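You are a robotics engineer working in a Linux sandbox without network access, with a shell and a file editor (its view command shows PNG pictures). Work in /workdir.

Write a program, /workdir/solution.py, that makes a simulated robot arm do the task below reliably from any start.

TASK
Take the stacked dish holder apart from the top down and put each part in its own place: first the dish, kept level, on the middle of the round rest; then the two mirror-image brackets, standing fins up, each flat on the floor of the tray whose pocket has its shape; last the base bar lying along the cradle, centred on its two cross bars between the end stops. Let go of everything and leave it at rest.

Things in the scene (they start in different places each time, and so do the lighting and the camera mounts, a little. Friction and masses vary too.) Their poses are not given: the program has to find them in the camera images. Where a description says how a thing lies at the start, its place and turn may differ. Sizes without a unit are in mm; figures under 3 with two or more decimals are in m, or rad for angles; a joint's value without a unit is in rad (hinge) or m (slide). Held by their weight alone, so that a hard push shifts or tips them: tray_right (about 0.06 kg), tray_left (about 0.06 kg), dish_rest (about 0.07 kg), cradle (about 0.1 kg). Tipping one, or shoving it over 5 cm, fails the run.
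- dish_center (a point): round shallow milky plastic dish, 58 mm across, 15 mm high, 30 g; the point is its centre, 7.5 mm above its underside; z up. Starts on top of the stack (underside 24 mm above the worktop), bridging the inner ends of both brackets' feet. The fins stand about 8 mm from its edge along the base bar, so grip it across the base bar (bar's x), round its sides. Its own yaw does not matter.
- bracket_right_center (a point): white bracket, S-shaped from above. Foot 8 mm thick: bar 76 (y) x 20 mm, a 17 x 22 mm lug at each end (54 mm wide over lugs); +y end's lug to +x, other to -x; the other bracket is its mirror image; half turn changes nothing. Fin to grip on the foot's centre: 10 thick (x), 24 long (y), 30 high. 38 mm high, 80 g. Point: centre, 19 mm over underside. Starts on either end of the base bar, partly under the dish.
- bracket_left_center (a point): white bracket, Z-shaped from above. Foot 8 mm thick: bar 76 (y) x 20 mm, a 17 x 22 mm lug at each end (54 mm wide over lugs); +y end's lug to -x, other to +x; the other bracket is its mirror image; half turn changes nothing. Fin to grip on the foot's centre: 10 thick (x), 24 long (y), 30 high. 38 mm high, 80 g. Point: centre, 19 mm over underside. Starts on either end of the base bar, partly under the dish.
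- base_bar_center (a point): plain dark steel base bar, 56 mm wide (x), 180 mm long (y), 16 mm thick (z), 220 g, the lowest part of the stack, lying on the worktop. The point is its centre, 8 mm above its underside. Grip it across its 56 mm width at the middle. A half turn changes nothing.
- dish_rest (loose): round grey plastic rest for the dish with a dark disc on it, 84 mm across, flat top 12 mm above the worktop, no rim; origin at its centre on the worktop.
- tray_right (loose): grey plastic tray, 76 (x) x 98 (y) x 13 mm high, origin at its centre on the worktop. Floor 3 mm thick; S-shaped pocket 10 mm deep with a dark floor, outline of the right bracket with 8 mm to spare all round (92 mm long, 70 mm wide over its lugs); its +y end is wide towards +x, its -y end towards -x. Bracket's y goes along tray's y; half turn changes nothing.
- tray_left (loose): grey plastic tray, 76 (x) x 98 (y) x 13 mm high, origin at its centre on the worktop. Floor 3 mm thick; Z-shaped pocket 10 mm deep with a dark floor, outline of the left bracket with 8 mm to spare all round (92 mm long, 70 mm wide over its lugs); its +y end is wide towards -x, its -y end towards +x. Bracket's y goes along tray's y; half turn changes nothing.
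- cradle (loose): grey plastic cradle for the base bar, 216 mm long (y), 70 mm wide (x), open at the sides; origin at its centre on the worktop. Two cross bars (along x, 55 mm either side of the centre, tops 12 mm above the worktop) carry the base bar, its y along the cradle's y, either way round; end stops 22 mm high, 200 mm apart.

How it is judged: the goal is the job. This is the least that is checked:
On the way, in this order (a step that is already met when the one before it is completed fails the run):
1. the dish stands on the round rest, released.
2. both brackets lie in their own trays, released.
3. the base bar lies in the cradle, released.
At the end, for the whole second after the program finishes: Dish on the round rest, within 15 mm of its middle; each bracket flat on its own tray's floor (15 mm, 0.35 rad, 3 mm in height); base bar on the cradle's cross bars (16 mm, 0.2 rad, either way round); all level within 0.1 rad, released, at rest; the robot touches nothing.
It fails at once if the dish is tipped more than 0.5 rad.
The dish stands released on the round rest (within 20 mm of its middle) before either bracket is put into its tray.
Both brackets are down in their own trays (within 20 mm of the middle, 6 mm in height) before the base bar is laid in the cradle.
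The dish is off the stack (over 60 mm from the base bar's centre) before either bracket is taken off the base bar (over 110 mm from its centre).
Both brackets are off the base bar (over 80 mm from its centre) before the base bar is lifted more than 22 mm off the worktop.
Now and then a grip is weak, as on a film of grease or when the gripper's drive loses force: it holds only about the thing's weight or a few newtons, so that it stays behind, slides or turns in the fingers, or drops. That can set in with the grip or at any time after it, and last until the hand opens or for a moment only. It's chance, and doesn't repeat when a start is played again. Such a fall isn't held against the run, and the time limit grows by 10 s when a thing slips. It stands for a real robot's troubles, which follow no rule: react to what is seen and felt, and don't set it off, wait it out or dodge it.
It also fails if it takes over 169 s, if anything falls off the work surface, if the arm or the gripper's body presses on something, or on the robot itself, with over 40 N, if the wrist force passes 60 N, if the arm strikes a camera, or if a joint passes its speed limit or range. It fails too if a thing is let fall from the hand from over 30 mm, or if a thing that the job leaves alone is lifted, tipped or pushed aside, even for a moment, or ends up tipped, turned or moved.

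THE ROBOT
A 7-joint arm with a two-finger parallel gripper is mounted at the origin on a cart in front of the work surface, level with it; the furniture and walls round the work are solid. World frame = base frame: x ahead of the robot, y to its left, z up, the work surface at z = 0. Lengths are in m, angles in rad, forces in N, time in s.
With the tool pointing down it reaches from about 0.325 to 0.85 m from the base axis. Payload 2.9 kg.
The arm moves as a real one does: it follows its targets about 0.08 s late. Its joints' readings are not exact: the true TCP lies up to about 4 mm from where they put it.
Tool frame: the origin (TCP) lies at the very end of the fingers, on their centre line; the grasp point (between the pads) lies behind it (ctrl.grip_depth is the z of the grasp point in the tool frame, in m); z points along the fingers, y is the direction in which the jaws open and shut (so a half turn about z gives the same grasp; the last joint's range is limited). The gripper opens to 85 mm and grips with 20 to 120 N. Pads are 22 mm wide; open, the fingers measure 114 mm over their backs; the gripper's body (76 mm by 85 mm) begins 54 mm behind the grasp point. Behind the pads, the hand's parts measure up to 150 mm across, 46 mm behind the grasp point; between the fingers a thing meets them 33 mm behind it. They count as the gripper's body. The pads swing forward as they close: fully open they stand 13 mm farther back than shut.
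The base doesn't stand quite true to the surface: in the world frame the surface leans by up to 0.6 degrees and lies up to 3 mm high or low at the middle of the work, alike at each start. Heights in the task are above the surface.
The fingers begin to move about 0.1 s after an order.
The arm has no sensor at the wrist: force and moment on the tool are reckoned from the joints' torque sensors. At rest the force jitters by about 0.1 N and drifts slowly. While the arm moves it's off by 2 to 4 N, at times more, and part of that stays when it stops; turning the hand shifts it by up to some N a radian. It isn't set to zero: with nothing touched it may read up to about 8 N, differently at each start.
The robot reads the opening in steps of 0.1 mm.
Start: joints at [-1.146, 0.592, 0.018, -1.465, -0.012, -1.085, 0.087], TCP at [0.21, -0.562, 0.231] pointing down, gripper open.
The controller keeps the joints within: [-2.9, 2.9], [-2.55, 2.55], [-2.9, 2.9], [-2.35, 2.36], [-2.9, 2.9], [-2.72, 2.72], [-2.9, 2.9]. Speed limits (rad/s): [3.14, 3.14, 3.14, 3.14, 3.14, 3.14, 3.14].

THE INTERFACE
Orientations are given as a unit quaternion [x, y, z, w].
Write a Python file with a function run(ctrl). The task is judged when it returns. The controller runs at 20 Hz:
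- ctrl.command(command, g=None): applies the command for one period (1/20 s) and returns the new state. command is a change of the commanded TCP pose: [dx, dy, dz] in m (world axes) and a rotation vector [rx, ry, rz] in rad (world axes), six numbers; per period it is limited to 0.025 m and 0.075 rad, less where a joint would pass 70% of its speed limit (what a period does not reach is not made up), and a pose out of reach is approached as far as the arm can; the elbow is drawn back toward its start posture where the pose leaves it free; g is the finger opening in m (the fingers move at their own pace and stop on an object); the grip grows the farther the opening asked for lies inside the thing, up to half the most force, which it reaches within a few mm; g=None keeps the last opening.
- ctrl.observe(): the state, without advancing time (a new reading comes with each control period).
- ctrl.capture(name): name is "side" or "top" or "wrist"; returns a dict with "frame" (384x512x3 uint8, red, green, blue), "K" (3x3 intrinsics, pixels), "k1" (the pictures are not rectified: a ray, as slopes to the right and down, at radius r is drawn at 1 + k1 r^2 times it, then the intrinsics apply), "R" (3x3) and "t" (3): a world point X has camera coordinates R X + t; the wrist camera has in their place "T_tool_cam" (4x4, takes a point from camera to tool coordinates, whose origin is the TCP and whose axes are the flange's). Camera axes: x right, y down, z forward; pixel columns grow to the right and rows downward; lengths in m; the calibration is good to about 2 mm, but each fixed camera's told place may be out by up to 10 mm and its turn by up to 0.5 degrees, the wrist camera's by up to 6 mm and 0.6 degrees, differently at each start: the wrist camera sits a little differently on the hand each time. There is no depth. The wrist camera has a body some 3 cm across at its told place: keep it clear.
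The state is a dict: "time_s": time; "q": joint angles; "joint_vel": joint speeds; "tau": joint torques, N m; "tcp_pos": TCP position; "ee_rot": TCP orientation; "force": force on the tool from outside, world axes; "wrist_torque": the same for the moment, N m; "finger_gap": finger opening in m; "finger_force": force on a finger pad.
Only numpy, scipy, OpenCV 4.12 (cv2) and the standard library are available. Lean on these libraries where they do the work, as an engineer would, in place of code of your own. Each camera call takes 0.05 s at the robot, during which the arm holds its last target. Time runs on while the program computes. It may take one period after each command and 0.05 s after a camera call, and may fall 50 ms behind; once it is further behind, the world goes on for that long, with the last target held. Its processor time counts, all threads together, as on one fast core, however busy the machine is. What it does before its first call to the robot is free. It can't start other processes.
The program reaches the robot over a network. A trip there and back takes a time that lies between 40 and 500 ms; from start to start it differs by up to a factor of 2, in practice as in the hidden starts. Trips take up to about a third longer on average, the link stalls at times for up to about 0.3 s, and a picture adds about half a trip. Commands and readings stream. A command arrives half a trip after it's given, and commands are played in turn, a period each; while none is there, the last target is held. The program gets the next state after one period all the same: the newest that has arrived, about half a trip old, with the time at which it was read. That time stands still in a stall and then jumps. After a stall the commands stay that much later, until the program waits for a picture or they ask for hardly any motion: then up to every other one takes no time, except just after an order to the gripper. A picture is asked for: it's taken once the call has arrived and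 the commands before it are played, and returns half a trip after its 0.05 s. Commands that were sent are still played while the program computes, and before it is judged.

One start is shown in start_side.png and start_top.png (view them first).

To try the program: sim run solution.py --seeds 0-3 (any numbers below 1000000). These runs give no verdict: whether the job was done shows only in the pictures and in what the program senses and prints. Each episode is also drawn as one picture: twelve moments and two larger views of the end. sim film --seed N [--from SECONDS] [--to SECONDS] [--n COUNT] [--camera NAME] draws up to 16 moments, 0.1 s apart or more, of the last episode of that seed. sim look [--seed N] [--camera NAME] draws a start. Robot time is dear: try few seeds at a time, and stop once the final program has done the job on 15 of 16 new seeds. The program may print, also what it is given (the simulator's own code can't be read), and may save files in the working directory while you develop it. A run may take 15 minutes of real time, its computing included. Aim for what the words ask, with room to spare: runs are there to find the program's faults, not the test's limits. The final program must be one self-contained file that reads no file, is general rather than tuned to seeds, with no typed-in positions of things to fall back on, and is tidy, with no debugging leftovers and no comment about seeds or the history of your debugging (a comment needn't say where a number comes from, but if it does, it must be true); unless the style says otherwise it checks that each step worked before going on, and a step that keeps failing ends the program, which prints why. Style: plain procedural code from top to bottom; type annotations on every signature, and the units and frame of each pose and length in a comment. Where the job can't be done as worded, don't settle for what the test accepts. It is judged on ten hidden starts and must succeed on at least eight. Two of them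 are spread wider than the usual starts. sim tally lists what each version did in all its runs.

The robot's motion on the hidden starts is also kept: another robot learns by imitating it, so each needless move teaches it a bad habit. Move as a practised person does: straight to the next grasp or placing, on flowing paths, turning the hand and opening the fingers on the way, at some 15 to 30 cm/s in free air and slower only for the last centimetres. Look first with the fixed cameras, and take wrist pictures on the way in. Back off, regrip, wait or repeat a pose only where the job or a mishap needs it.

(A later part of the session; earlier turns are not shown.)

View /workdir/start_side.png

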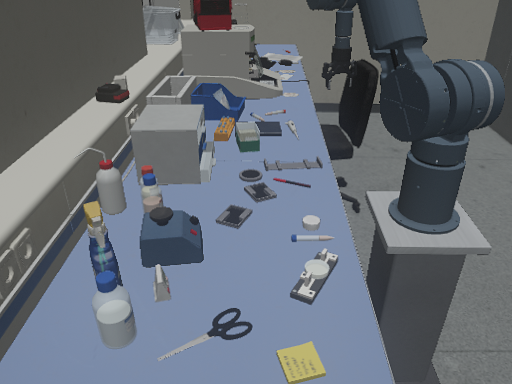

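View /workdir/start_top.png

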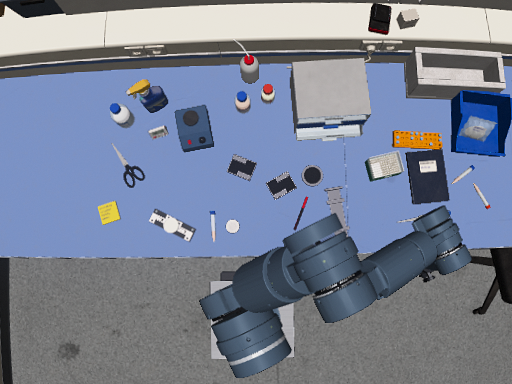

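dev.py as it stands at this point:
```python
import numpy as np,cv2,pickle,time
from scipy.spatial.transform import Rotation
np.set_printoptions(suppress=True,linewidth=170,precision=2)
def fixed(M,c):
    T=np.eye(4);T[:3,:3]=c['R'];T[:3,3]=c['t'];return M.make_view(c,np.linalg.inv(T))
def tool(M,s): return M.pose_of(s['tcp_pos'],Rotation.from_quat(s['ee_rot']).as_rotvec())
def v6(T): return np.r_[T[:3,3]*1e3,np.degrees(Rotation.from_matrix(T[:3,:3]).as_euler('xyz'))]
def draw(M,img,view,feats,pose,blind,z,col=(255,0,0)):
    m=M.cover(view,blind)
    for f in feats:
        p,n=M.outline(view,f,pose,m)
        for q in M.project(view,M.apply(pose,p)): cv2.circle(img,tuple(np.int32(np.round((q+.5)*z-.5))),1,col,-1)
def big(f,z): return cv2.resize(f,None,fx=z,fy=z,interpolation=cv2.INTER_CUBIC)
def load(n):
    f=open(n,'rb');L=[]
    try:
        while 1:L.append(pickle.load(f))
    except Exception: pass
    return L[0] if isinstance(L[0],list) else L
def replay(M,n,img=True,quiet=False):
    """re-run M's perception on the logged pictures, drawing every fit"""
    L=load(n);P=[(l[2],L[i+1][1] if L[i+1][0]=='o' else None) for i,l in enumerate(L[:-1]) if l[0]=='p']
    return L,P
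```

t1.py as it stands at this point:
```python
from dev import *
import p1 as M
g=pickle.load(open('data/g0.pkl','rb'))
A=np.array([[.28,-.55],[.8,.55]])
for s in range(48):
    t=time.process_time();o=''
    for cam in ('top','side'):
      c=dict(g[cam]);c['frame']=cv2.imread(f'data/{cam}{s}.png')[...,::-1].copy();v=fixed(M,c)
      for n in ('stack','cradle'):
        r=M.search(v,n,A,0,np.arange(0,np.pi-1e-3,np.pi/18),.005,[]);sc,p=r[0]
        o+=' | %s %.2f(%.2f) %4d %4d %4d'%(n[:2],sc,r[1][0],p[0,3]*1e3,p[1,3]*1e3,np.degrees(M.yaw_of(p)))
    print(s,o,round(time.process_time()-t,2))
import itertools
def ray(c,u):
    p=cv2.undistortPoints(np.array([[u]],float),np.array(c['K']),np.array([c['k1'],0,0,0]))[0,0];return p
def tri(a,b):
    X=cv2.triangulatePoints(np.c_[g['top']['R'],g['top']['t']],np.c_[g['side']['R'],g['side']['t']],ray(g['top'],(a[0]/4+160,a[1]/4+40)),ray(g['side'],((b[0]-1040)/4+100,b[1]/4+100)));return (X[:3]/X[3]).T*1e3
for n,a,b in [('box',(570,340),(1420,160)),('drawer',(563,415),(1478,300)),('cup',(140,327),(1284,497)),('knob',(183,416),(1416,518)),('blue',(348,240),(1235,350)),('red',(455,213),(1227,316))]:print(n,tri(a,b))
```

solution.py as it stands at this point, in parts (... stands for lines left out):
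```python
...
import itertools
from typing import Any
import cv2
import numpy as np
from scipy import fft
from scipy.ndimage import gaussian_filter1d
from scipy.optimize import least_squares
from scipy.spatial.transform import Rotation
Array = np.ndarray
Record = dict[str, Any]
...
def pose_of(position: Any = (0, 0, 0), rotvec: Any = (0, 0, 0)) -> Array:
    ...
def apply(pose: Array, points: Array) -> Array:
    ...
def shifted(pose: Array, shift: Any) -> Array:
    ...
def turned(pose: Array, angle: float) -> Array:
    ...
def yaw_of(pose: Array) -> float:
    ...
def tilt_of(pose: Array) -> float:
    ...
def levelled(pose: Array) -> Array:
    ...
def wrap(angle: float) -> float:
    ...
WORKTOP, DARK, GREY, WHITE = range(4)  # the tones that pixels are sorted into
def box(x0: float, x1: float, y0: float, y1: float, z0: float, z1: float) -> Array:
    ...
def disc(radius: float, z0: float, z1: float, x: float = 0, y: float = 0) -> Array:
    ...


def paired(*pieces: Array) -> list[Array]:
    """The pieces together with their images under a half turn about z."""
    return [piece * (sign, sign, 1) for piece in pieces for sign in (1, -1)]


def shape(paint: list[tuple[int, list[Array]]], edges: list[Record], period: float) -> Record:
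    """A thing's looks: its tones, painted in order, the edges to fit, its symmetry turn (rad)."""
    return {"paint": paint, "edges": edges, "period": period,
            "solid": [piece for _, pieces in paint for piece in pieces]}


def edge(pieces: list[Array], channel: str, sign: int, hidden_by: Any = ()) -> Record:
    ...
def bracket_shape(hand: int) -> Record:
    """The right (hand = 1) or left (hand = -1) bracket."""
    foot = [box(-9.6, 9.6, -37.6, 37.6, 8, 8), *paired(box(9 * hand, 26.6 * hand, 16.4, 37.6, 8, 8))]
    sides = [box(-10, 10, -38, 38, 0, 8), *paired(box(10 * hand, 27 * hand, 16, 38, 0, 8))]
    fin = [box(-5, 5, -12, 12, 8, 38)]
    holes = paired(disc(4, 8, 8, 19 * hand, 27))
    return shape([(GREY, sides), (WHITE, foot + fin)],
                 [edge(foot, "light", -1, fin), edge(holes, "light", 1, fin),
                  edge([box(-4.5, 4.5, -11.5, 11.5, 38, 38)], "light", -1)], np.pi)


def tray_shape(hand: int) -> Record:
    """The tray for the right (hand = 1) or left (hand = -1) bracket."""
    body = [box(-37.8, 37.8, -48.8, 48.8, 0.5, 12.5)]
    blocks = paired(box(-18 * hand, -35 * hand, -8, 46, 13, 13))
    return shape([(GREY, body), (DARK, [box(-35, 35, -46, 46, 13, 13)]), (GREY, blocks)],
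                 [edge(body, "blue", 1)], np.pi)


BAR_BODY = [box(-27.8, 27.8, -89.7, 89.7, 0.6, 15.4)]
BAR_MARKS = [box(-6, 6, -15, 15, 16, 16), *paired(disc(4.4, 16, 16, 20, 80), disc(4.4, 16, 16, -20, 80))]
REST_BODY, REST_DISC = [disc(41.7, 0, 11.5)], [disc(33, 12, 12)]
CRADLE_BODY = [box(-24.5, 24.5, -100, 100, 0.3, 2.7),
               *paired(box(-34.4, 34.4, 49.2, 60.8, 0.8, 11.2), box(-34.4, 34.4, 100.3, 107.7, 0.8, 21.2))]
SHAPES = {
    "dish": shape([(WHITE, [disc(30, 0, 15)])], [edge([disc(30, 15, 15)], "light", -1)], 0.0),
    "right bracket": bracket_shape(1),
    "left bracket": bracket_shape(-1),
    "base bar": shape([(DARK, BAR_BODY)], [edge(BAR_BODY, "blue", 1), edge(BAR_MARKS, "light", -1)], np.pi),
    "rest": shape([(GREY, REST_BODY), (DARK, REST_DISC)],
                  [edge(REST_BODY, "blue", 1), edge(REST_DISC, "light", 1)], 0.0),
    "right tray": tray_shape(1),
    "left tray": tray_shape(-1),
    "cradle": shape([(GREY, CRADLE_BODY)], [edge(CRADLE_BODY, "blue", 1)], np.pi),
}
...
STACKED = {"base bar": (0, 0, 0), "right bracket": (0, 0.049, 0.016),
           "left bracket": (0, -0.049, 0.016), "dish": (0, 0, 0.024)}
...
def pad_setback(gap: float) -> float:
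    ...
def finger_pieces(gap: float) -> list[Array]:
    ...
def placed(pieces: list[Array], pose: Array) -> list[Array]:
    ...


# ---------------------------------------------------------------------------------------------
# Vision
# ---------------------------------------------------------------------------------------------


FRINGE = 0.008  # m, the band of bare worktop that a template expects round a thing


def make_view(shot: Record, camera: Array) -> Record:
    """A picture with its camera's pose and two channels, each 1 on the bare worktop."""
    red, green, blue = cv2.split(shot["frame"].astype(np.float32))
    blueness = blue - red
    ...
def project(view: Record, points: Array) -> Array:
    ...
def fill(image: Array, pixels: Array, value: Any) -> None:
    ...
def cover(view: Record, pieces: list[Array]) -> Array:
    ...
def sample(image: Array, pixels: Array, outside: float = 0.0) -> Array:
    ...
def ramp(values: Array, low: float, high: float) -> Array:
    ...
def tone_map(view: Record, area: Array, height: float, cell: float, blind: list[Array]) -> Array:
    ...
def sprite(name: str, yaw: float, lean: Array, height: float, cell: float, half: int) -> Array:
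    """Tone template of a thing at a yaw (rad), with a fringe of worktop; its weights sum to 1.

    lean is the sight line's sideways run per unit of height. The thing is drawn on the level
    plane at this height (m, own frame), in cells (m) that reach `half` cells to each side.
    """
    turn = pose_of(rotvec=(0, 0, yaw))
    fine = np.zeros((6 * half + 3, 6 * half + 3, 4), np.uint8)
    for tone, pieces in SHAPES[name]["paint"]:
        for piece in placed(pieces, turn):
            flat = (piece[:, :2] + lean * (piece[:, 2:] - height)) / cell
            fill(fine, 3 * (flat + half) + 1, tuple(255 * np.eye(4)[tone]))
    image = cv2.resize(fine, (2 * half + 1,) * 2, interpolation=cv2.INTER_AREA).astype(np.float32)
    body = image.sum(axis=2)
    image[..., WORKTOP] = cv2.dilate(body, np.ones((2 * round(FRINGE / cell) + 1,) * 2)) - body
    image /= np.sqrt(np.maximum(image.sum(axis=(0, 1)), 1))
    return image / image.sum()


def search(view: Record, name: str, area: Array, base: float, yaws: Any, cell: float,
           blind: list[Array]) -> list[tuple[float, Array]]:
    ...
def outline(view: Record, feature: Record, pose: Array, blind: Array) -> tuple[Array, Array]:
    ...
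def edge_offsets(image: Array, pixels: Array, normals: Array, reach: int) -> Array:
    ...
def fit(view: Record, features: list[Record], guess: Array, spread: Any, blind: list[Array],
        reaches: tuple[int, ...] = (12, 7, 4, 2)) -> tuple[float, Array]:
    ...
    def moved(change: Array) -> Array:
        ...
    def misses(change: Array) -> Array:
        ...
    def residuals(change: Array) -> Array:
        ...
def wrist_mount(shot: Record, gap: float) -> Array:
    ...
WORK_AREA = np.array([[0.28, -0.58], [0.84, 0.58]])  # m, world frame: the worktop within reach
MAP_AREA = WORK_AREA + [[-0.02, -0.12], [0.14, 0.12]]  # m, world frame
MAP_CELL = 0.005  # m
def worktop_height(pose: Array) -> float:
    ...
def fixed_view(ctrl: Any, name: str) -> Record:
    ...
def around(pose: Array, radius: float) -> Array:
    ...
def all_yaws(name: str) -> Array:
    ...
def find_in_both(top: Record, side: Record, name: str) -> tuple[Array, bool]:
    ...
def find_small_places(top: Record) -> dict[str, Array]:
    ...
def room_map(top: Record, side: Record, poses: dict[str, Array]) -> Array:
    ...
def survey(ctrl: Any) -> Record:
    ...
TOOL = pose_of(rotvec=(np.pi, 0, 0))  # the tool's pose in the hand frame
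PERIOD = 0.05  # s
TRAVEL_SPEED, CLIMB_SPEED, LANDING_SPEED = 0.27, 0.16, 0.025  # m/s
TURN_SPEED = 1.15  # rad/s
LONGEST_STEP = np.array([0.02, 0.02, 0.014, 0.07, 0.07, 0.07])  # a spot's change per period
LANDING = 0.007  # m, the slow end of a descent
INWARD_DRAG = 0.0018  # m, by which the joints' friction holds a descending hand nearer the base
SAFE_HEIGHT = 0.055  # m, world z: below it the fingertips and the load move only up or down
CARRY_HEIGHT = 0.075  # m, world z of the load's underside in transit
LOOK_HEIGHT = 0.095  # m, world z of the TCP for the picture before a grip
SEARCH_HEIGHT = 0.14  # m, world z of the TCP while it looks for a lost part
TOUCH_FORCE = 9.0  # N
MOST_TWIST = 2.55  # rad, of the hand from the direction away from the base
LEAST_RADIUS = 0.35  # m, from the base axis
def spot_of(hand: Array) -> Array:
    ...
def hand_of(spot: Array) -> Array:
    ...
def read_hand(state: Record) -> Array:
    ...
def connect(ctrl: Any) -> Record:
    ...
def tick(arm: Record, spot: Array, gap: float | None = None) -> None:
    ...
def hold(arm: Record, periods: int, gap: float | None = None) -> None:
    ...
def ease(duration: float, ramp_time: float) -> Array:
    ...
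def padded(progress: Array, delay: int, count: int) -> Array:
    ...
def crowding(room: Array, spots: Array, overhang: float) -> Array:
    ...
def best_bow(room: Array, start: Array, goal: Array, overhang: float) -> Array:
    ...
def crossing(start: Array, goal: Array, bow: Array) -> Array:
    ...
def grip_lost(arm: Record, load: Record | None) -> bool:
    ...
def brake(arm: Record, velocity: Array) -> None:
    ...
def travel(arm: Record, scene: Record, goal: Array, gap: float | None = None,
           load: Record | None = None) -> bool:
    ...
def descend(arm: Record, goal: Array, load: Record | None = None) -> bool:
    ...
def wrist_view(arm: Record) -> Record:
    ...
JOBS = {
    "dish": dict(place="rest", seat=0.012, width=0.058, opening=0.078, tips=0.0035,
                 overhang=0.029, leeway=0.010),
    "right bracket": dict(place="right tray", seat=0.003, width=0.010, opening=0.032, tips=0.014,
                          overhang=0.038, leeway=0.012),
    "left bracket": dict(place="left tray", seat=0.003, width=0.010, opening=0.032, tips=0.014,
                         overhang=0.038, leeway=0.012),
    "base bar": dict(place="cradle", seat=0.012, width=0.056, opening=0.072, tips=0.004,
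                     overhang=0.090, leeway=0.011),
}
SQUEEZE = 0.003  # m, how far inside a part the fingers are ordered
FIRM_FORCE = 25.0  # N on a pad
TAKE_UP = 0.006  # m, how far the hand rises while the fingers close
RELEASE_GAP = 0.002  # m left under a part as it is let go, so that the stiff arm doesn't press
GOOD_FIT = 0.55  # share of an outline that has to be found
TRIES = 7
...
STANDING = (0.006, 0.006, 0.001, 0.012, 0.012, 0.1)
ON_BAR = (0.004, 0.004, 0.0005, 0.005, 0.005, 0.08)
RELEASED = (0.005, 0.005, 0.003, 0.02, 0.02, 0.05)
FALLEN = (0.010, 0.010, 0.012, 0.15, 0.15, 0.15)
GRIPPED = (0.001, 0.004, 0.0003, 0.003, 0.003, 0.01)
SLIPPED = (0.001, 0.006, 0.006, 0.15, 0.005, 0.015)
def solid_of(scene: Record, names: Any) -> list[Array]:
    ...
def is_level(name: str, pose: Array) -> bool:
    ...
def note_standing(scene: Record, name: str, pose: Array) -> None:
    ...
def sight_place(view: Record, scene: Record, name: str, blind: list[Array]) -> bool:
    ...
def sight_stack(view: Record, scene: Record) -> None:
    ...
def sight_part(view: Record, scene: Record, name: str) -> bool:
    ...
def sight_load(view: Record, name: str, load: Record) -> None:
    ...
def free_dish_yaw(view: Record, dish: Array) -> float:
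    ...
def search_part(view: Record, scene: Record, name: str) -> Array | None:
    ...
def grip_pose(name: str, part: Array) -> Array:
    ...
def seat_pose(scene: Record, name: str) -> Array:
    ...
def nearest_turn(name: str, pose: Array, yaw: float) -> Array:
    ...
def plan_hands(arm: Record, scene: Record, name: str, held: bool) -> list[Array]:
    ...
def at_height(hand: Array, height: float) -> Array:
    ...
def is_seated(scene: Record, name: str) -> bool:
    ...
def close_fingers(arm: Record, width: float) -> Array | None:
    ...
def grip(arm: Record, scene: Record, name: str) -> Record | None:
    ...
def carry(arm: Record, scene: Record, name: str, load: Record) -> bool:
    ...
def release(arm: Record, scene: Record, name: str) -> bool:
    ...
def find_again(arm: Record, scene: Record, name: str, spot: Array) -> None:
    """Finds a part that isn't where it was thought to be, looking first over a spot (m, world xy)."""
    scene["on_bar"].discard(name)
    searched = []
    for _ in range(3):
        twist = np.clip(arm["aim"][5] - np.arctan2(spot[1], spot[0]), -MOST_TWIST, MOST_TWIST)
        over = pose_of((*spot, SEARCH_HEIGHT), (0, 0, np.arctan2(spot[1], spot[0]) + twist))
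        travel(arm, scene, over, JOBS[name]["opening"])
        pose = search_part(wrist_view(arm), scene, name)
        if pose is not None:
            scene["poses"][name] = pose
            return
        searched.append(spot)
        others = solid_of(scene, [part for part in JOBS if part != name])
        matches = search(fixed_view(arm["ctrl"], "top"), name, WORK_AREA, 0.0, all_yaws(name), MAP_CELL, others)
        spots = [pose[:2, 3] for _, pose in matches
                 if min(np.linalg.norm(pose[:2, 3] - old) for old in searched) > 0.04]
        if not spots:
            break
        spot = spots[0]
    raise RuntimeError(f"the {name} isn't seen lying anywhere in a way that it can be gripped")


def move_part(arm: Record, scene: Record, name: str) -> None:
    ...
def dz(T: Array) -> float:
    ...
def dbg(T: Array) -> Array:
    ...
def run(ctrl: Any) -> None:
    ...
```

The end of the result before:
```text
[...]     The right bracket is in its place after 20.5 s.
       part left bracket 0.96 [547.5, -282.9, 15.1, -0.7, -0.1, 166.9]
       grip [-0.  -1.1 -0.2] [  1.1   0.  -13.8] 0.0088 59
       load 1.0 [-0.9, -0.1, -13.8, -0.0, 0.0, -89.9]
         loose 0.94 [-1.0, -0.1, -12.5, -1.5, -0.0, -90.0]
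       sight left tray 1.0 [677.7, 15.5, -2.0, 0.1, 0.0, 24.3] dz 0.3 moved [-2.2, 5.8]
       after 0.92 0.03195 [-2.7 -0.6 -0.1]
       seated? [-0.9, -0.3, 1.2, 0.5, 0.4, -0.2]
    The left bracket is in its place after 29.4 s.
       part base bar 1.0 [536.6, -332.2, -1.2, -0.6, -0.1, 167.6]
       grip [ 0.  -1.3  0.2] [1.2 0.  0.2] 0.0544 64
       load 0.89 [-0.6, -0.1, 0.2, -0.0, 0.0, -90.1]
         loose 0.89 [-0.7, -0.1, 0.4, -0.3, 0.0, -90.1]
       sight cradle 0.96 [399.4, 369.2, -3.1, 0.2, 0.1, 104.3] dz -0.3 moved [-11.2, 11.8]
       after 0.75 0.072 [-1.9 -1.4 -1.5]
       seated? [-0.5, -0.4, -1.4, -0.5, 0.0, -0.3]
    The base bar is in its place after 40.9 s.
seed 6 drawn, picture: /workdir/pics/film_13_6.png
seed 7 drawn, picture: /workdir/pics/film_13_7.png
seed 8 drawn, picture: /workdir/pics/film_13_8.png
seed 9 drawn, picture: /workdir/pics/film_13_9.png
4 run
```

```bash
cd /workdir; cat > injA.txt <<'E'


_carry, _rm, _done, _G = carry, room_map, set(), {}
def room_map(top, side, poses):
    _G['free'] = cv2.distanceTransform(np.uint8(tone_map(top, MAP_AREA, 0.0, MAP_CELL, [])[..., 0] > .4), cv2.DIST_L2, 5) * MAP_CELL
    return _rm(top, side, poses)
def carry(arm, scene, name, load):
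    if name in _done: return _carry(arm, scene, name, load)
    _done.add(name)
    mid = (arm['aim'][:2] + scene['poses'][JOBS[name]['place']][:2, 3]) / 2
    r, c = np.nonzero(_G['free'] > (.095 if name == 'base bar' else .06)); P = MAP_AREA[0] + np.c_[c, r] * MAP_CELL
    P = P[(P[:, 0] > .38) & (P[:, 0] < .66)]; p = P[np.linalg.norm(P - mid, axis=1).argmin()]
    h = pose_of((*p, CARRY_HEIGHT + load['hang']), (0, 0, np.arctan2(p[1], p[0]) + .5))
    travel(arm, scene, h, load=load); descend(arm, shifted(h, (0, 0, -.055)))
    hold(arm, 8, JOBS[name]['opening']); travel(arm, scene, h); hold(arm, 2, JOBS[name]['width'] - SQUEEZE)
    h2 = turned(shifted(h, (.03, -.06, 0)), -.7); travel(arm, scene, h2)
    load['lost_at'] = h2; print('INJECTED', name, p); return False
E
cat > injB.txt <<'E'


_descend, _done = descend, set()
def descend(arm, goal, load=None):
    k = load and (load['overhang'], round(goal[0, 3], 1), round(goal[1, 3], 1))
    if load and sum(1 for j in _done if j[0] == k[0] and abs(j[1] - goal[0, 3]) + abs(j[2] - goal[1, 3]) < .04) == 0:
        _done.add((k[0], goal[0, 3], goal[1, 3]))
        goal = goal @ {.029: pose_of((.045, 0, .001)), .038: pose_of((.013, .003, .012), (0, 0, .1)), .09: pose_of((.017, 0, .012))}[k[0]]
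        print('INJECTED')
    return _descend(arm, goal, load)
E
cat solution.py injA.txt wrap.txt > devA.py; cat solution.py injB.txt wrap.txt > devB.py
sim run devA.py --seeds 35 | grep -v "^       \(bar\|ends\|load\|  loose\)"; sim run devB.py --seeds 46 | grep -v "^       \(bar\|ends\|load\|  loose\)"
```

```text
seed 35: ran (79.91 s, 0.57 s of it while the program computed)
  peaks (forces smoothed over 0.04 s; joint_speed as a share of its limit): {'wrist_N': 23.87, 'joint_speed': 0.36}
  printed:
    data/r009.pkl
       part dish 0.9 [363.8, -312.0, 24.8, 0.1, 0.0, 124.8]
       grip [ 1.3 -2.3  1.3] [0.2 0.  0.1] 0.0562 63
    INJECTED dish [ 0.505 -0.175]
    The dish slipped out of the fingers. 10.7917 [535.0, -235.0, 74.9, 0.0, 0.0, -30.6]
       search 1.0 [507.9, -176.8, -1.5, 1.0, 0.6, -0.3]
       part dish 1.0 [507.0, -177.3, -1.7, -0.9, 0.5, -120.5]
       grip [-0.1 -0.9  0.4] [-0.4  0.   0.9] 0.0558 46
       sight rest 1.0 [516.8, 0.5, -1.8, 0.0, 0.1, 0.4] dz -0.3 moved [0.8, 0.5]
       after 1.0 0.078 [-2.8 -1.8  0.1]
       seated? [1.0, -0.4, 0.9, -0.3, 0.2, 0.0]
    The dish is in its place after 19.4 s.
       part right bracket 0.89 [319.7, -339.8, 16.3, 0.1, 0.1, 126.4]
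       grip [-1.3 -0.6  0.2] [  1.4  -0.  -14.2] 0.0088 59
    INJECTED right bracket [ 0.485 -0.225]
    The right bracket slipped out of the fingers. 29.375 [515.0, -285.0, 89.2, 0.0, 0.0, -36.3]
       search 1.0 [490.2, -216.2, -2.2, 0.4, -0.7, 96.2]
       part right bracket 0.92 [490.0, -215.9, -1.7, 0.6, -1.0, 96.2]
       grip [-1.3 -0.6 -0. ] [  1.4   0.  -14. ] 0.0088 59
       sight right tray 1.0 [606.4, -104.4, -1.6, 0.0, 0.0, 20.4] dz -0.2 moved [-2.6, -0.1]
       after 0.87 0.03195 [-0.5 -0.3  0.5]
       seated? [0.6, -0.1, 0.9, 0.2, -0.0, 0.3]
    The right bracket is in its place after 38.9 s.
       part left bracket 0.93 [406.3, -281.0, 16.0, 0.0, 0.0, 123.8]
       grip [-0.2 -1.  -0.3] [  0.7   0.  -13.7] 0.0088 59
    INJECTED left bracket [ 0.485 -0.225]
    The left bracket slipped out of the fingers. 48.2583 [515.0, -285.0, 88.7, 0.0, 0.0, -36.3]
       search 1.0 [483.0, -220.2, -1.1, 0.1, -0.7, 97.4]
       part left bracket 0.97 [482.9, -218.9, -1.4, 0.5, -0.6, 97.7]
       grip [-1.5 -0.6  0.1] [  1.6   0.  -14. ] 0.0088 59
       sight left tray 1.0 [412.2, -131.3, -0.3, -0.0, -0.0, 163.8] dz 0.1 moved [-1.3, -1.7]
       after 0.82 0.03195 [ 0.5 -0.7  0.4]
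       seated? [1.3, 0.0, 0.9, 0.4, 0.1, -0.3]
    The left bracket is in its place after 57.2 s.
       part base bar 1.0 [363.1, -311.0, 0.4, 0.1, -0.1, 125.0]
       grip [ 0.2 -1.5  0.3] [0.7 0.  0.1] 0.0543 64
    INJECTED base bar [0.41  0.085]
    The base bar slipped out of the fingers. 67.5167 [440.0, 25.0, 74.9, 0.0, 0.0, 0.3]
       search 1.0 [412.0, 91.0, -1.7, 0.2, 0.9, 129.7]
       part base bar 0.98 [410.6, 86.4, -2.3, 0.4, 0.7, 129.6]
       grip [-0.7 -0.2  0. ] [ 0.7 -0.   0.4] 0.0544 64
       sight cradle 0.92 [552.4, 324.8, -2.8, 0.1, -0.2, 103.9] dz 0.5 moved [-3.2, 2.8]
       after 0.75 0.072 [-1.8 -0.9 -1.3]
       seated? [-0.3, -0.5, -1.2, -0.7, 0.1, -0.1]
    The base bar is in its place after 77.3 s.
seed 35 drawn, picture: /workdir/pics/film_14_35.png
1 run
seed 46: ran (39.15 s, 0.81 s of it while the program computed)
  peaks (forces smoothed over 0.04 s; joint_speed as a share of its limit): {'wrist_N': 12.0, 'joint_speed': 0.23}
  printed:
    data/r010.pkl
       part dish 0.9 [393.4, 284.0, 21.6, 0.1, 0.0, 82.4]
       grip [-1.8 -1.2  0.4] [1.6 0.  1. ] 0.0564 63
       sight rest 1.0 [482.2, 49.7, -2.0, -0.0, 0.1, -0.9] dz -0.4 moved [0.2, 5.4]
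    INJECTED
       after 0.0 0.078 [-0.8 -2.1  0.6]
    The dish isn't seen to lie in its place.
       search 1.0 [528.4, 46.2, 10.0, 0.8, -0.9, 2.2]
       seated? [-2.6, 46.3, -0.1, 0.7, 1.0, 0.0]
       part dish 1.0 [529.3, 45.8, 10.5, 0.7, 0.9, -97.6]
       seated? [-2.4, 47.2, 0.4, 0.7, 0.9, 0.0]
       grip [0.9 0.1 0.3] [-0.9 -0.   1. ] 0.0564 63
       sight rest 1.0 [481.8, 49.5, -2.0, 0.0, 0.0, -0.9] dz -0.4 moved [-0.4, -0.2]
       after 1.0 0.078 [-0.4  0.2  0.4]
       seated? [-0.4, 1.4, 0.3, -0.1, 0.2, -0.0]
    The dish is in its place after 20.0 s.
       part right bracket 0.96 [344.9, 289.9, 13.4, 0.0, 0.0, 84.2]
       grip [0.4 1.  0.4] [ -0.3  -0.  -14.4] 0.0088 58
       sight right tray 1.0 [594.8, 59.5, -3.0, -0.0, -0.0, 8.1] dz -0.8 moved [0.2, -2.2]
    INJECTED
       after 0.22 0.03195 [-3.1 -0.8 -3. ]
    The right bracket isn't seen to lie in its place.
       search 0.24 [599.4, 19.4, -6.1, 4.5, 17.3, 106.5]
       search 0.0 [675.5, 31.4, 10.0, 0.0, 0.0, 40.0]
       search 0.0 [679.5, 35.4, 10.0, 0.0, 0.0, 40.0]
       search 0.0 [695.5, 35.4, 10.0, 0.0, 0.0, 40.0]
       search 0.34 [424.9, 530.1, 3.0, 4.0, 6.1, 108.2]
       search 0.0 [335.3, 470.5, 10.0, 0.0, 0.0, 40.0]
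       search 0.0 [323.3, 490.5, 10.0, 0.0, 0.0, 40.0]
       search 0.0 [339.3, 470.5, 10.0, 0.0, 0.0, 40.0]
       search 0.08 [336.2, 45.3, 24.5, 4.4, -2.5, 148.6]
       search 0.24 [433.1, 138.2, 15.4, 18.2, 25.5, 171.3]
       search 0.17 [331.4, 134.6, 5.2, -13.8, 10.7, 38.3]
       search 0.0 [393.4, 17.8, 10.0, 0.0, 0.0, 40.0]
    Stopped: the right bracket isn't seen lying anywhere in a way that it can be gripped.
seed 46 drawn, picture: /workdir/pics/film_15_46.png
1 run
```

```bash
cd /workdir; cat > t14.py <<'E'
from dev import *
import solution as M
L,P=replay(M,'data/r010.pkl');print(len(P))
m=M.wrist_mount(P[2][0],P[2][1]['finger_gap'])
def V(i):
    c,s=P[i];h=M.read_hand(s);v=M.make_view(c,h@M.TOOL@m);v.update(hand=h,fingers=M.placed(M.finger_pieces(s['finger_gap']),h@M.TOOL));return v,big(c['frame'],2)
if __name__=='__main__':
  v,im=V(13);t=M.tone_map(v,M.around(v['hand'],.19),.03,.002,v['fingers'])
  print([(round(s,2),v6(p)) for s,p in M.search(v,'right bracket',M.around(v['hand'],.15),.01,M.all_yaws('right bracket'),.004,v['fingers'])])
  tm=np.uint8(t@np.array([[0,0,255],[60,0,0],[128,128,128],[255,255,255]]));cv2.imwrite('m.png',np.hstack([im,cv2.resize(tm,(768,768))])[...,::-1])
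  print(np.percentile(v['light'],[50,99,99.9]))
E
python3 t14.py
```

View /workdir/m.png

```text
18
[(0.53, array([487.46,  59.43,  10.  ,   0.  ,   0.  , 130.  ])), (0.46, array([603.46,  27.43,  10.  ,   0.  ,   0.  , 110.  ])), (0.46, array([715.46,  47.43,  10.  ,   0.  ,   0.  ,  40.  ])), (0.46, array([695.46,  47.43,  10.  ,   0.  ,   0.  ,  40.  ]))]
[1.   1.75 1.75]
```

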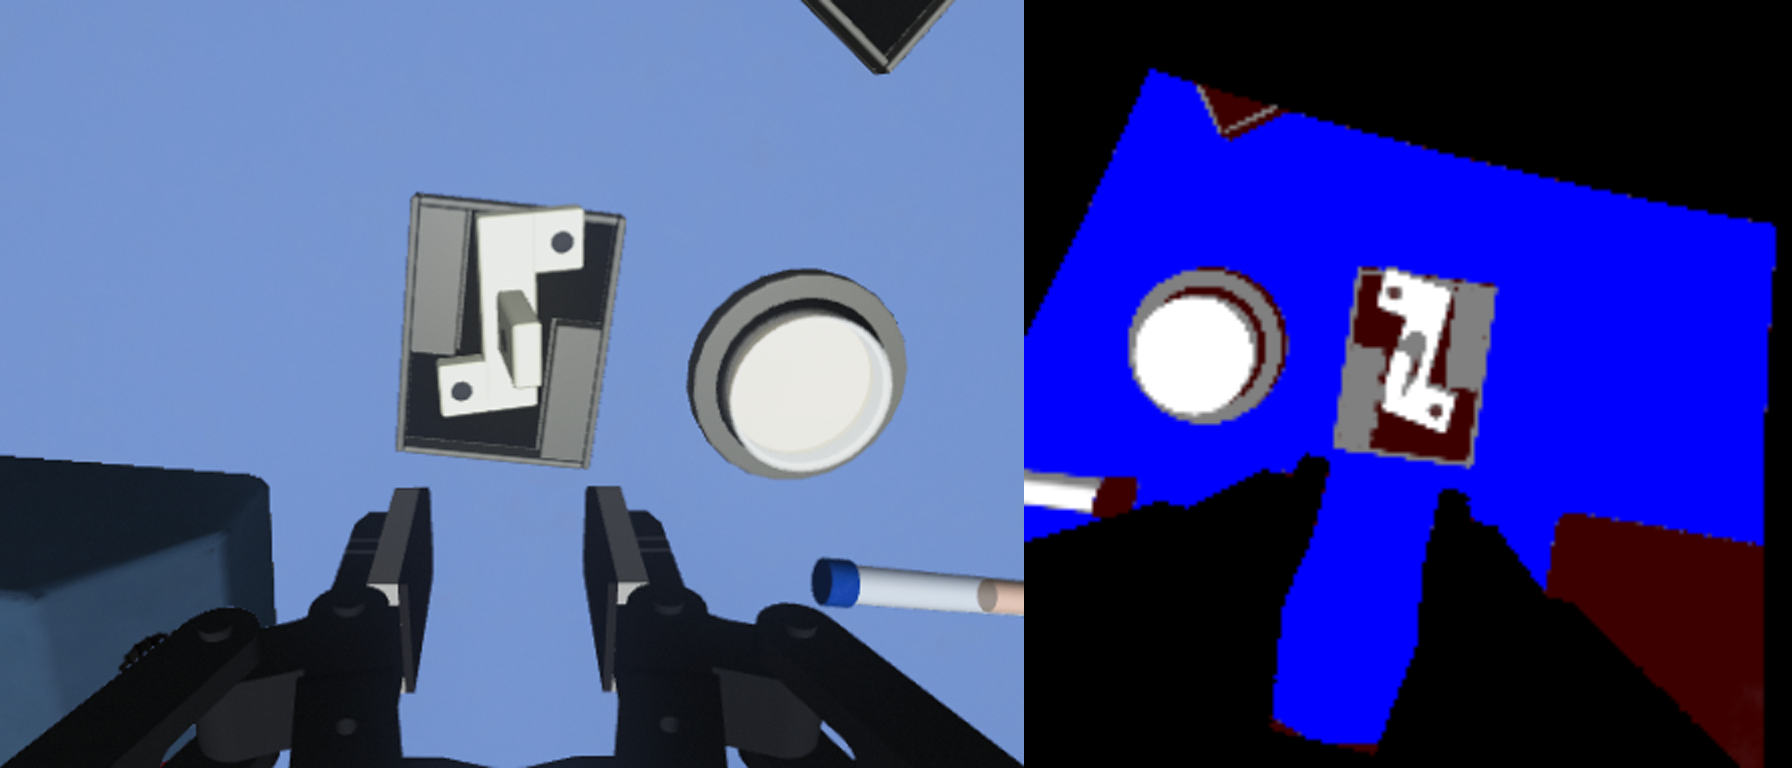

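```bash
cd /workdir; python3 - <<'E'
exec(open('ed.py').read())
cut("def shape(","def edge(",'''def shape(paint: list[tuple[int, list[Array]]], edges: list[Record], period: float,
          ground: tuple[int, ...] = (WORKTOP,)) -> Record:
    """A thing's looks.

    paint: its tones, in the order of painting. edges: the outlines to fit. period: the turn (rad)
    after which it looks the same, 0 if it is round. ground: the tones that it may be seen against.
    """
    return {"paint": paint, "edges": edges, "period": period, "ground": list(ground),
            "solid": [piece for _, pieces in paint for piece in pieces]}


''')
rep('''38, 38)], "light", -1)], np.pi)''','''38, 38)], "light", -1)], np.pi, (WORKTOP, DARK, GREY))''')
rep('''"light", -1)], 0.0),
    "right b''','''"light", -1)], 0.0,
                  (WORKTOP, DARK, GREY)),
    "right b''')
rep('''edge(BAR_MARKS, "light", -1)], np.pi)''','''edge(BAR_MARKS, "light", -1)],
                      np.pi, (WORKTOP, GREY, WHITE))''')
rep('''    return image / image.sum()
''','''    image /= image.sum()
    image[..., SHAPES[name]["ground"][1:]] += image[..., [WORKTOP]]
    return image
''')
rep("with a fringe of worktop; its weights sum to 1.","with a fringe of ground; a perfect match scores 1.")
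rep("the band of bare worktop that","the band of ground that")
save()
E
cat > t15.py <<'E'
from t14 import *
v,im=V(13)
print([(round(s,2),v6(p)) for s,p in M.search(v,'right bracket',M.around(v['hand'],.15),.01,M.all_yaws('right bracket'),.004,v['fingers'])])
sc={'poses':{'dish':M.pose_of((.482,.05,.01)),'left bracket':M.pose_of((.44,.28,.014))}}
p=M.search_part(v,sc,'right bracket')
v2,im2=V(12);print(M.fit(v2,M.SHAPES['right bracket']['edges'],p,M.FALLEN,v2['fingers'])[0],v6(M.fit(v2,M.SHAPES['right bracket']['edges'],p,M.FALLEN,v2['fingers'])[1]))
g=pickle.load(open('data/g0.pkl','rb'));o=[]
for s in range(48):
    c=dict(g['top']);c['frame']=cv2.imread(f'data/top{s}.png')[...,::-1].copy();v=fixed(M,c)
    Q=M.find_small_places(v);r=[]
    for a,b in(('right tray','left tray'),('left tray','right tray')):
        f=lambda n:M.search(v,n,M.around(Q[a],.012),0,M.all_yaws(n),.004,[])[0][0]
        r.append(f(a)-f(b))
    o.append(r)
print(np.min(o,0),np.mean(o,0))
E
python3 t15.py
```

```text
18
[(0.74, array([595.46,  51.43,  10.  ,   0.  ,   0.  ,  20.  ])), (0.65, array([503.46,  43.43,  10.  ,   0.  ,   0.  , 130.  ])), (0.45, array([563.46, 183.43,  10.  ,   0.  ,   0.  ,  30.  ]))]
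   search 0.98 [598.5, 46.5, 10.2, -11.1, -10.5, 17.4]
0.9432624113475178 [597.86  47.35   8.95 -11.33 -11.21  16.63]
[0.12 0.11] [0.17 0.17]
```

```bash
cd /workdir; python3 - <<'E'
exec(open('ed.py').read())
cut("        spots = [pose[:2, 3] for _, pose in matches","        if not spots",'''        spots = [pose[:2, 3] for score, pose in matches
                 if score > 0.6 and crowding(scene["room"], spot_of(pose)[None], 0.0)[0] < 0.03
                 and min(np.linalg.norm(pose[:2, 3] - old) for old in searched) > 0.04]
''')
save()
E
cat solution.py injB.txt wrap.txt > devB.py; (sim run devB.py --seeds 46; sim run devB.py --seeds 15) | grep -v "^       \(bar\|ends\)"
```

```text
seed 46: ran (77.73 s, 1.09 s of it while the program computed)
  peaks (forces smoothed over 0.04 s; joint_speed as a share of its limit): {'wrist_N': 23.94, 'joint_speed': 0.39}
  printed:
    data/r011.pkl
       part dish 0.9 [393.4, 284.0, 21.6, 0.1, 0.0, 82.5]
       grip [-2.3 -1.6  0. ] [2.  0.  1.3] 0.0564 63
       load 1.0 [2.2, 0.1, 1.2, 0.0, 0.0, -90.0]
         loose 1.0 [2.0, 0.1, 0.8, 0.0, 0.0, -90.0]
       sight rest 1.0 [482.2, 49.7, -2.0, -0.1, 0.0, -0.5] dz -0.4 moved [0.2, 5.4]
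    INJECTED
       after 0.0 0.078 [-0.8 -2.3  0.5]
    The dish isn't seen to lie in its place.
       search 1.0 [528.5, 46.4, 10.1, 0.6, -0.8, -1.3]
       seated? [-2.7, 46.3, 0.1, 0.7, 0.7, -0.0]
       part dish 1.0 [530.7, 46.2, 10.9, 0.7, 0.6, -97.5]
       seated? [-2.9, 48.6, 0.8, 0.7, 0.6, -0.0]
       grip [0.9 0.1 0.3] [-0.8 -0.   1. ] 0.0562 63
       load 0.94 [-3.7, 0.2, 0.8, 0.1, -0.0, -90.0]
         loose 1.0 [-3.7, 0.2, 0.2, 0.9, 0.0, -90.0]
       sight rest 1.0 [482.2, 49.4, -2.0, 0.0, 0.0, -0.4] dz -0.4 moved [0.0, -0.2]
       after 1.0 0.078 [-1.1  0.   0.2]
       seated? [-0.3, 0.7, 0.4, -0.1, 0.2, -0.0]
    The dish is in its place after 19.9 s.
       part right bracket 0.96 [344.8, 289.8, 13.4, 0.0, 0.0, 84.1]
       grip [0.4 0.9 0.4] [ -0.3  -0.  -14.4] 0.0088 58
       load 0.9 [-0.3, 0.3, -14.3, -0.0, -0.0, -89.9]
         loose 0.95 [-0.3, 0.3, -14.2, -0.3, -0.0, -89.9]
       sight right tray 1.0 [594.8, 59.5, -3.0, -0.0, -0.0, 8.1] dz -0.8 moved [0.2, -2.2]
    INJECTED
       after 0.23 0.03195 [-3.2 -0.9 -3.1]
    The right bracket isn't seen to lie in its place.
       search 0.99 [598.7, 46.2, 10.1, -11.3, -10.8, 17.4]
       seated? [2.0, -13.7, 10.1, -11.3, -10.8, 9.3]
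       part right bracket 0.95 [598.0, 47.5, 10.8, -11.8, -10.7, 17.7]
       seated? [1.5, -12.3, 10.8, -11.8, -10.7, 9.6]
       grip [ 0.3 -0.3  0.5] [ -0.5  -0.  -14.3] 0.0087 59
       load 0.9 [-0.3, 0.3, -14.4, 0.0, 0.0, -89.9]
         loose 0.95 [-1.4, 0.3, -16.6, -1.4, -0.0, -90.1]
       sight right tray 0.99 [593.5, 58.9, -3.0, 0.0, 0.0, 7.7] dz -0.9 moved [-1.4, -0.4]
       after 0.93 0.03195 [-1.6 -0.5 -0.4]
       seated? [-0.0, 0.3, 0.8, 0.4, -0.1, 0.4]
    The right bracket is in its place after 37.2 s.
       part left bracket 0.95 [443.0, 275.0, 12.9, -0.1, 0.0, 81.1]
       grip [1.  1.2 0.8] [ -0.8  -0.  -14.8] 0.0088 59
       load 0.9 [0.3, 0.3, -14.7, -0.0, 0.0, -89.8]
         loose 0.93 [0.2, 0.2, -14.4, -0.9, 0.0, -89.5]
       sight left tray 1.0 [503.9, -120.7, -1.7, -0.0, 0.0, 154.8] dz -0.8 moved [4.4, -1.9]
    INJECTED
       after 0.04 0.03195 [-0.2 -0.4  0.3]
    The left bracket isn't seen to lie in its place.
       search 0.97 [506.4, -106.6, 12.3, -11.1, 12.0, 157.9]
       seated? [3.7, -13.8, 10.9, -11.1, 12.0, 3.1]
       part left bracket 0.96 [505.6, -107.7, 11.7, -11.1, 12.2, 157.8]
       seated? [4.0, -12.5, 10.4, -11.1, 12.2, 3.0]
       grip [-0.2  0.2  0.2] [ -0.2  -0.  -14.2] 0.0088 59
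       load 0.9 [-0.2, 0.2, -14.2, 0.0, 0.0, -89.8]
         loose 0.94 [-0.3, 0.1, -14.6, 0.1, 0.0, -89.6]
       sight left tray 1.0 [501.5, -121.7, -1.7, 0.0, -0.0, 156.7] dz -0.9 moved [1.7, 1.9]
       after 0.91 0.03195 [-0.6 -0.4  0.3]
       seated? [1.3, -0.0, 1.0, 0.6, 0.4, -0.0]
    The left bracket is in its place after 55.5 s.
       part base bar 1.0 [393.6, 282.4, -4.0, -0.0, 0.1, 82.9]
       grip [-0.3  0.   0.1] [0.3 0.  0.3] 0.0544 64
       load 0.84 [-0.4, 0.2, 0.3, -0.0, 0.0, -89.9]
         loose 0.91 [-0.6, 0.2, 1.4, -1.0, 0.0, -89.9]
       sight cradle 0.91 [425.9, -311.9, -0.3, 0.0, -0.2, 99.4] dz -0.7 moved [10.4, 6.4]
    INJECTED
       after 0.42 0.072 [-2.  -1.9  0.6]
    The base bar isn't seen to lie in its place.
       search 0.82 [446.2, -309.8, 17.4, -3.8, -0.6, 99.2]
       seated? [-1.3, -20.3, 5.7, -3.8, -0.6, -0.2]
       part base bar 0.83 [445.2, -309.3, 16.6, -3.6, -0.6, 99.2]
       seated? [-0.6, -19.4, 4.8, -3.6, -0.6, -0.2]
       grip [ 0.8 -0.2  0. ] [-0.8  0.   0.4] 0.0544 63
       load 0.99 [-0.9, 0.2, 0.3, -0.0, -0.0, -89.8]
         loose 0.95 [-1.0, 0.2, 0.2, -0.7, -0.0, -89.8]
       sight cradle 0.92 [425.8, -313.2, 0.5, -0.3, -0.3, 99.5] dz 0.1 moved [-1.3, 0.3]
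       after 0.76 0.072 [-1.  -0.3  0.4]
       seated? [0.9, 0.5, -1.1, -0.2, 0.1, 0.1]
    The base bar is in its place after 75.0 s.
seed 46 drawn, picture: /workdir/pics/film_16_46.png
1 run
seed 15: ran (78.78 s, 0.72 s of it while the program computed)
  peaks (forces smoothed over 0.04 s; joint_speed as a share of its limit): {'wrist_N': 16.91, 'joint_speed': 0.38}
  printed:
    data/r012.pkl
       part dish 0.83 [433.1, 219.5, 21.4, -0.0, 0.0, -15.9]
       grip [0.5 1.  0.6] [ 1.1 -0.   0.8] 0.0564 65
       load 1.0 [2.1, 0.1, 0.9, -0.0, -0.0, -90.0]
         loose 1.0 [2.1, 0.0, 1.0, -0.2, -0.1, -90.0]
       sight rest 1.0 [544.0, -11.2, -2.1, 0.1, 0.0, -0.6] dz -0.5 moved [1.9, -0.2]
    INJECTED
       after 0.0 0.078 [-1.  -0.   0.2]
    The dish isn't seen to lie in its place.
       search 1.0 [528.0, -73.5, 4.2, -5.3, -2.0, 3.6]
       part dish 0.45 [527.7, -74.5, 6.0, 4.0, 3.7, 163.9]
    The dish isn't where it was last seen.
       search 1.0 [527.6, -69.7, 5.3, 11.1, -2.7, -0.4]
       part dish 1.0 [527.7, -69.6, 5.2, -13.2, -0.4, 164.4]
       grip [-0.6  0.9 -0.1] [0.7 0.  1.6] 0.0565 64
       load 0.61 [1.0, -0.1, 1.7, -0.1, -0.0, -90.0]
         loose 1.0 [0.8, 0.1, 2.3, -1.2, 0.1, -90.0]
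         loose 0.79 [3.3, -0.1, 4.2, -6.3, 0.0, -90.0]
         loose 1.0 [1.0, 0.0, 2.5, -1.0, 0.1, -90.0]
         loose 1.0 [0.6, 0.1, 2.0, -1.4, 0.1, -90.0]
         loose 0.68 [0.2, -0.2, 0.5, -10.5, -0.0, -90.0]
       sight rest 0.99 [543.2, -12.4, -2.4, 0.1, -0.0, -0.7] dz -0.8 moved [-0.7, -1.2]
       after 1.0 0.078 [-1.6 -0.5 -0.3]
       seated? [-0.3, -1.3, 0.1, -0.2, -0.2, -0.0]
    The dish is in its place after 22.4 s.
       part right bracket 0.96 [445.8, 268.7, 13.3, 0.0, 0.1, -15.4]
       grip [0.7 0.7 0.6] [  0.9  -0.  -14.6] 0.0088 60
       load 0.89 [2.0, 0.0, -14.5, -0.0, -0.0, -90.0]
         loose 0.9 [1.8, 0.0, -13.6, -1.8, -0.0, -90.0]
       sight right tray 1.0 [686.8, 47.6, -2.6, 0.1, 0.0, 15.0] dz -0.1 moved [-1.5, -0.7]
    INJECTED
       after 0.15 0.03195 [-1.7 -0.6  0.5]
    The right bracket isn't seen to lie in its place.
       search 0.98 [690.0, 38.8, 6.5, -6.5, 1.0, 24.2]
       seated? [0.8, -9.4, 6.2, -6.5, 1.0, 9.2]
       part right bracket 0.95 [689.9, 34.4, 7.2, -6.7, 1.4, 24.0]
       seated? [-0.5, -13.6, 6.9, -6.7, 1.4, 9.0]
       grip [ 0.6 -2.   0.6] [ -2.2   0.  -14.3] 0.0087 59
       load 0.94 [-3.8, 0.2, -14.3, -0.0, 0.0, -90.0]
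         loose 0.93 [-4.5, 0.1, -13.8, -2.7, 0.0, -90.0]
       sight right tray 1.0 [685.7, 47.5, -2.5, 0.1, -0.0, 15.4] dz -0.1 moved [-1.2, 0.2]
       after 0.94 0.03195 [-1.  -0.8  0.4]
       seated? [-0.3, 0.9, 1.7, 0.3, -0.0, -0.0]
    The right bracket is in its place after 39.2 s.
       part left bracket 0.96 [417.9, 170.5, 13.5, 0.1, 0.0, -17.1]
       grip [0.4 0.4 0.2] [  0.5  -0.  -14.2] 0.0088 60
       load 0.93 [0.5, -0.0, -14.1, -0.0, 0.0, -89.9]
         loose 0.89 [0.4, -0.1, -12.6, -1.8, 0.0, -90.0]
       sight left tray 1.0 [531.8, -193.5, -0.8, -0.1, 0.0, 165.4] dz -0.2 moved [-0.4, -3.0]
    INJECTED
       after 0.07 0.03195 [-0.7 -0.1  0.1]
    The left bracket isn't seen to lie in its place.
       search 0.99 [533.4, -204.8, 10.9, 9.5, -12.1, 168.5]
       seated? [-4.5, 10.5, 8.7, 9.5, -12.1, 3.2]
       part left bracket 0.96 [533.2, -205.1, 10.7, 9.3, -12.2, 168.6]
       seated? [-4.3, 10.9, 8.5, 9.3, -12.2, 3.2]
       grip [ 0.1 -2.3  0.9] [ -2.4  -0.  -14.6] 0.0087 59
       load 0.95 [-1.2, -0.1, -14.6, 0.0, 0.0, -90.1]
         loose 0.94 [-1.5, -0.1, -13.3, -2.0, -0.0, -90.1]
       sight left tray 1.0 [533.2, -192.6, -1.0, -0.1, -0.0, 167.1] dz -0.4 moved [-1.1, -1.2]
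       after 0.89 0.03195 [-1.1 -0.1 -0.1]
       seated? [-0.8, 0.9, 1.3, 0.1, -0.1, -0.1]
    The left bracket is in its place after 56.4 s.
       part base bar 0.99 [432.6, 219.2, -2.3, 0.1, 0.1, -16.2]
       grip [0.5 0.6 0.4] [ 0.7 -0.   0. ] 0.0543 64
       load 0.88 [1.5, 0.1, -0.1, -0.0, -0.0, -89.9]
         loose 0.94 [1.3, 0.0, -0.4, -1.1, -0.0, -90.0]
       sight cradle 0.93 [395.5, -350.4, 0.0, 0.0, -0.2, 84.5] dz -0.7 moved [-5.3, -2.0]
    INJECTED
       after 0.43 0.072 [-2.   0.1 -1.2]
    The base bar isn't seen to lie in its place.
       search 0.8 [379.1, -349.8, 17.4, 3.2, -1.4, 84.3]
       search 0.16 [311.7, -404.7, 14.9, -2.7, -0.0, 174.2]
       search 0.28 [393.4, -211.8, 5.6, 5.2, 29.7, 81.1]
       seated? [-0.9, 16.4, 5.4, 3.2, -1.4, -0.3]
       part base bar 0.73 [378.7, -350.0, 16.8, 3.3, -0.6, 84.1]
       seated? [-1.1, 16.8, 4.8, 3.3, -0.6, -0.4]
       grip [ 0.1 -1.7  0.4] [ 0.3 -0.  -0. ] 0.0544 64
       load 0.99 [0.7, -0.0, -0.1, -0.0, -0.0, -89.9]
         loose 0.95 [0.5, -0.0, -0.2, -0.8, -0.0, -89.9]
       sight cradle 0.93 [396.9, -351.6, 0.6, -0.1, -0.1, 84.6] dz -0.1 moved [-1.0, -1.4]
       after 0.77 0.072 [-0.9 -0.8  0.5]
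       seated? [-1.7, -0.7, -1.0, -0.4, -0.2, -0.2]
    The base bar is in its place after 76.1 s.
seed 15 drawn, picture: /workdir/pics/film_17_15.png
1 run
```

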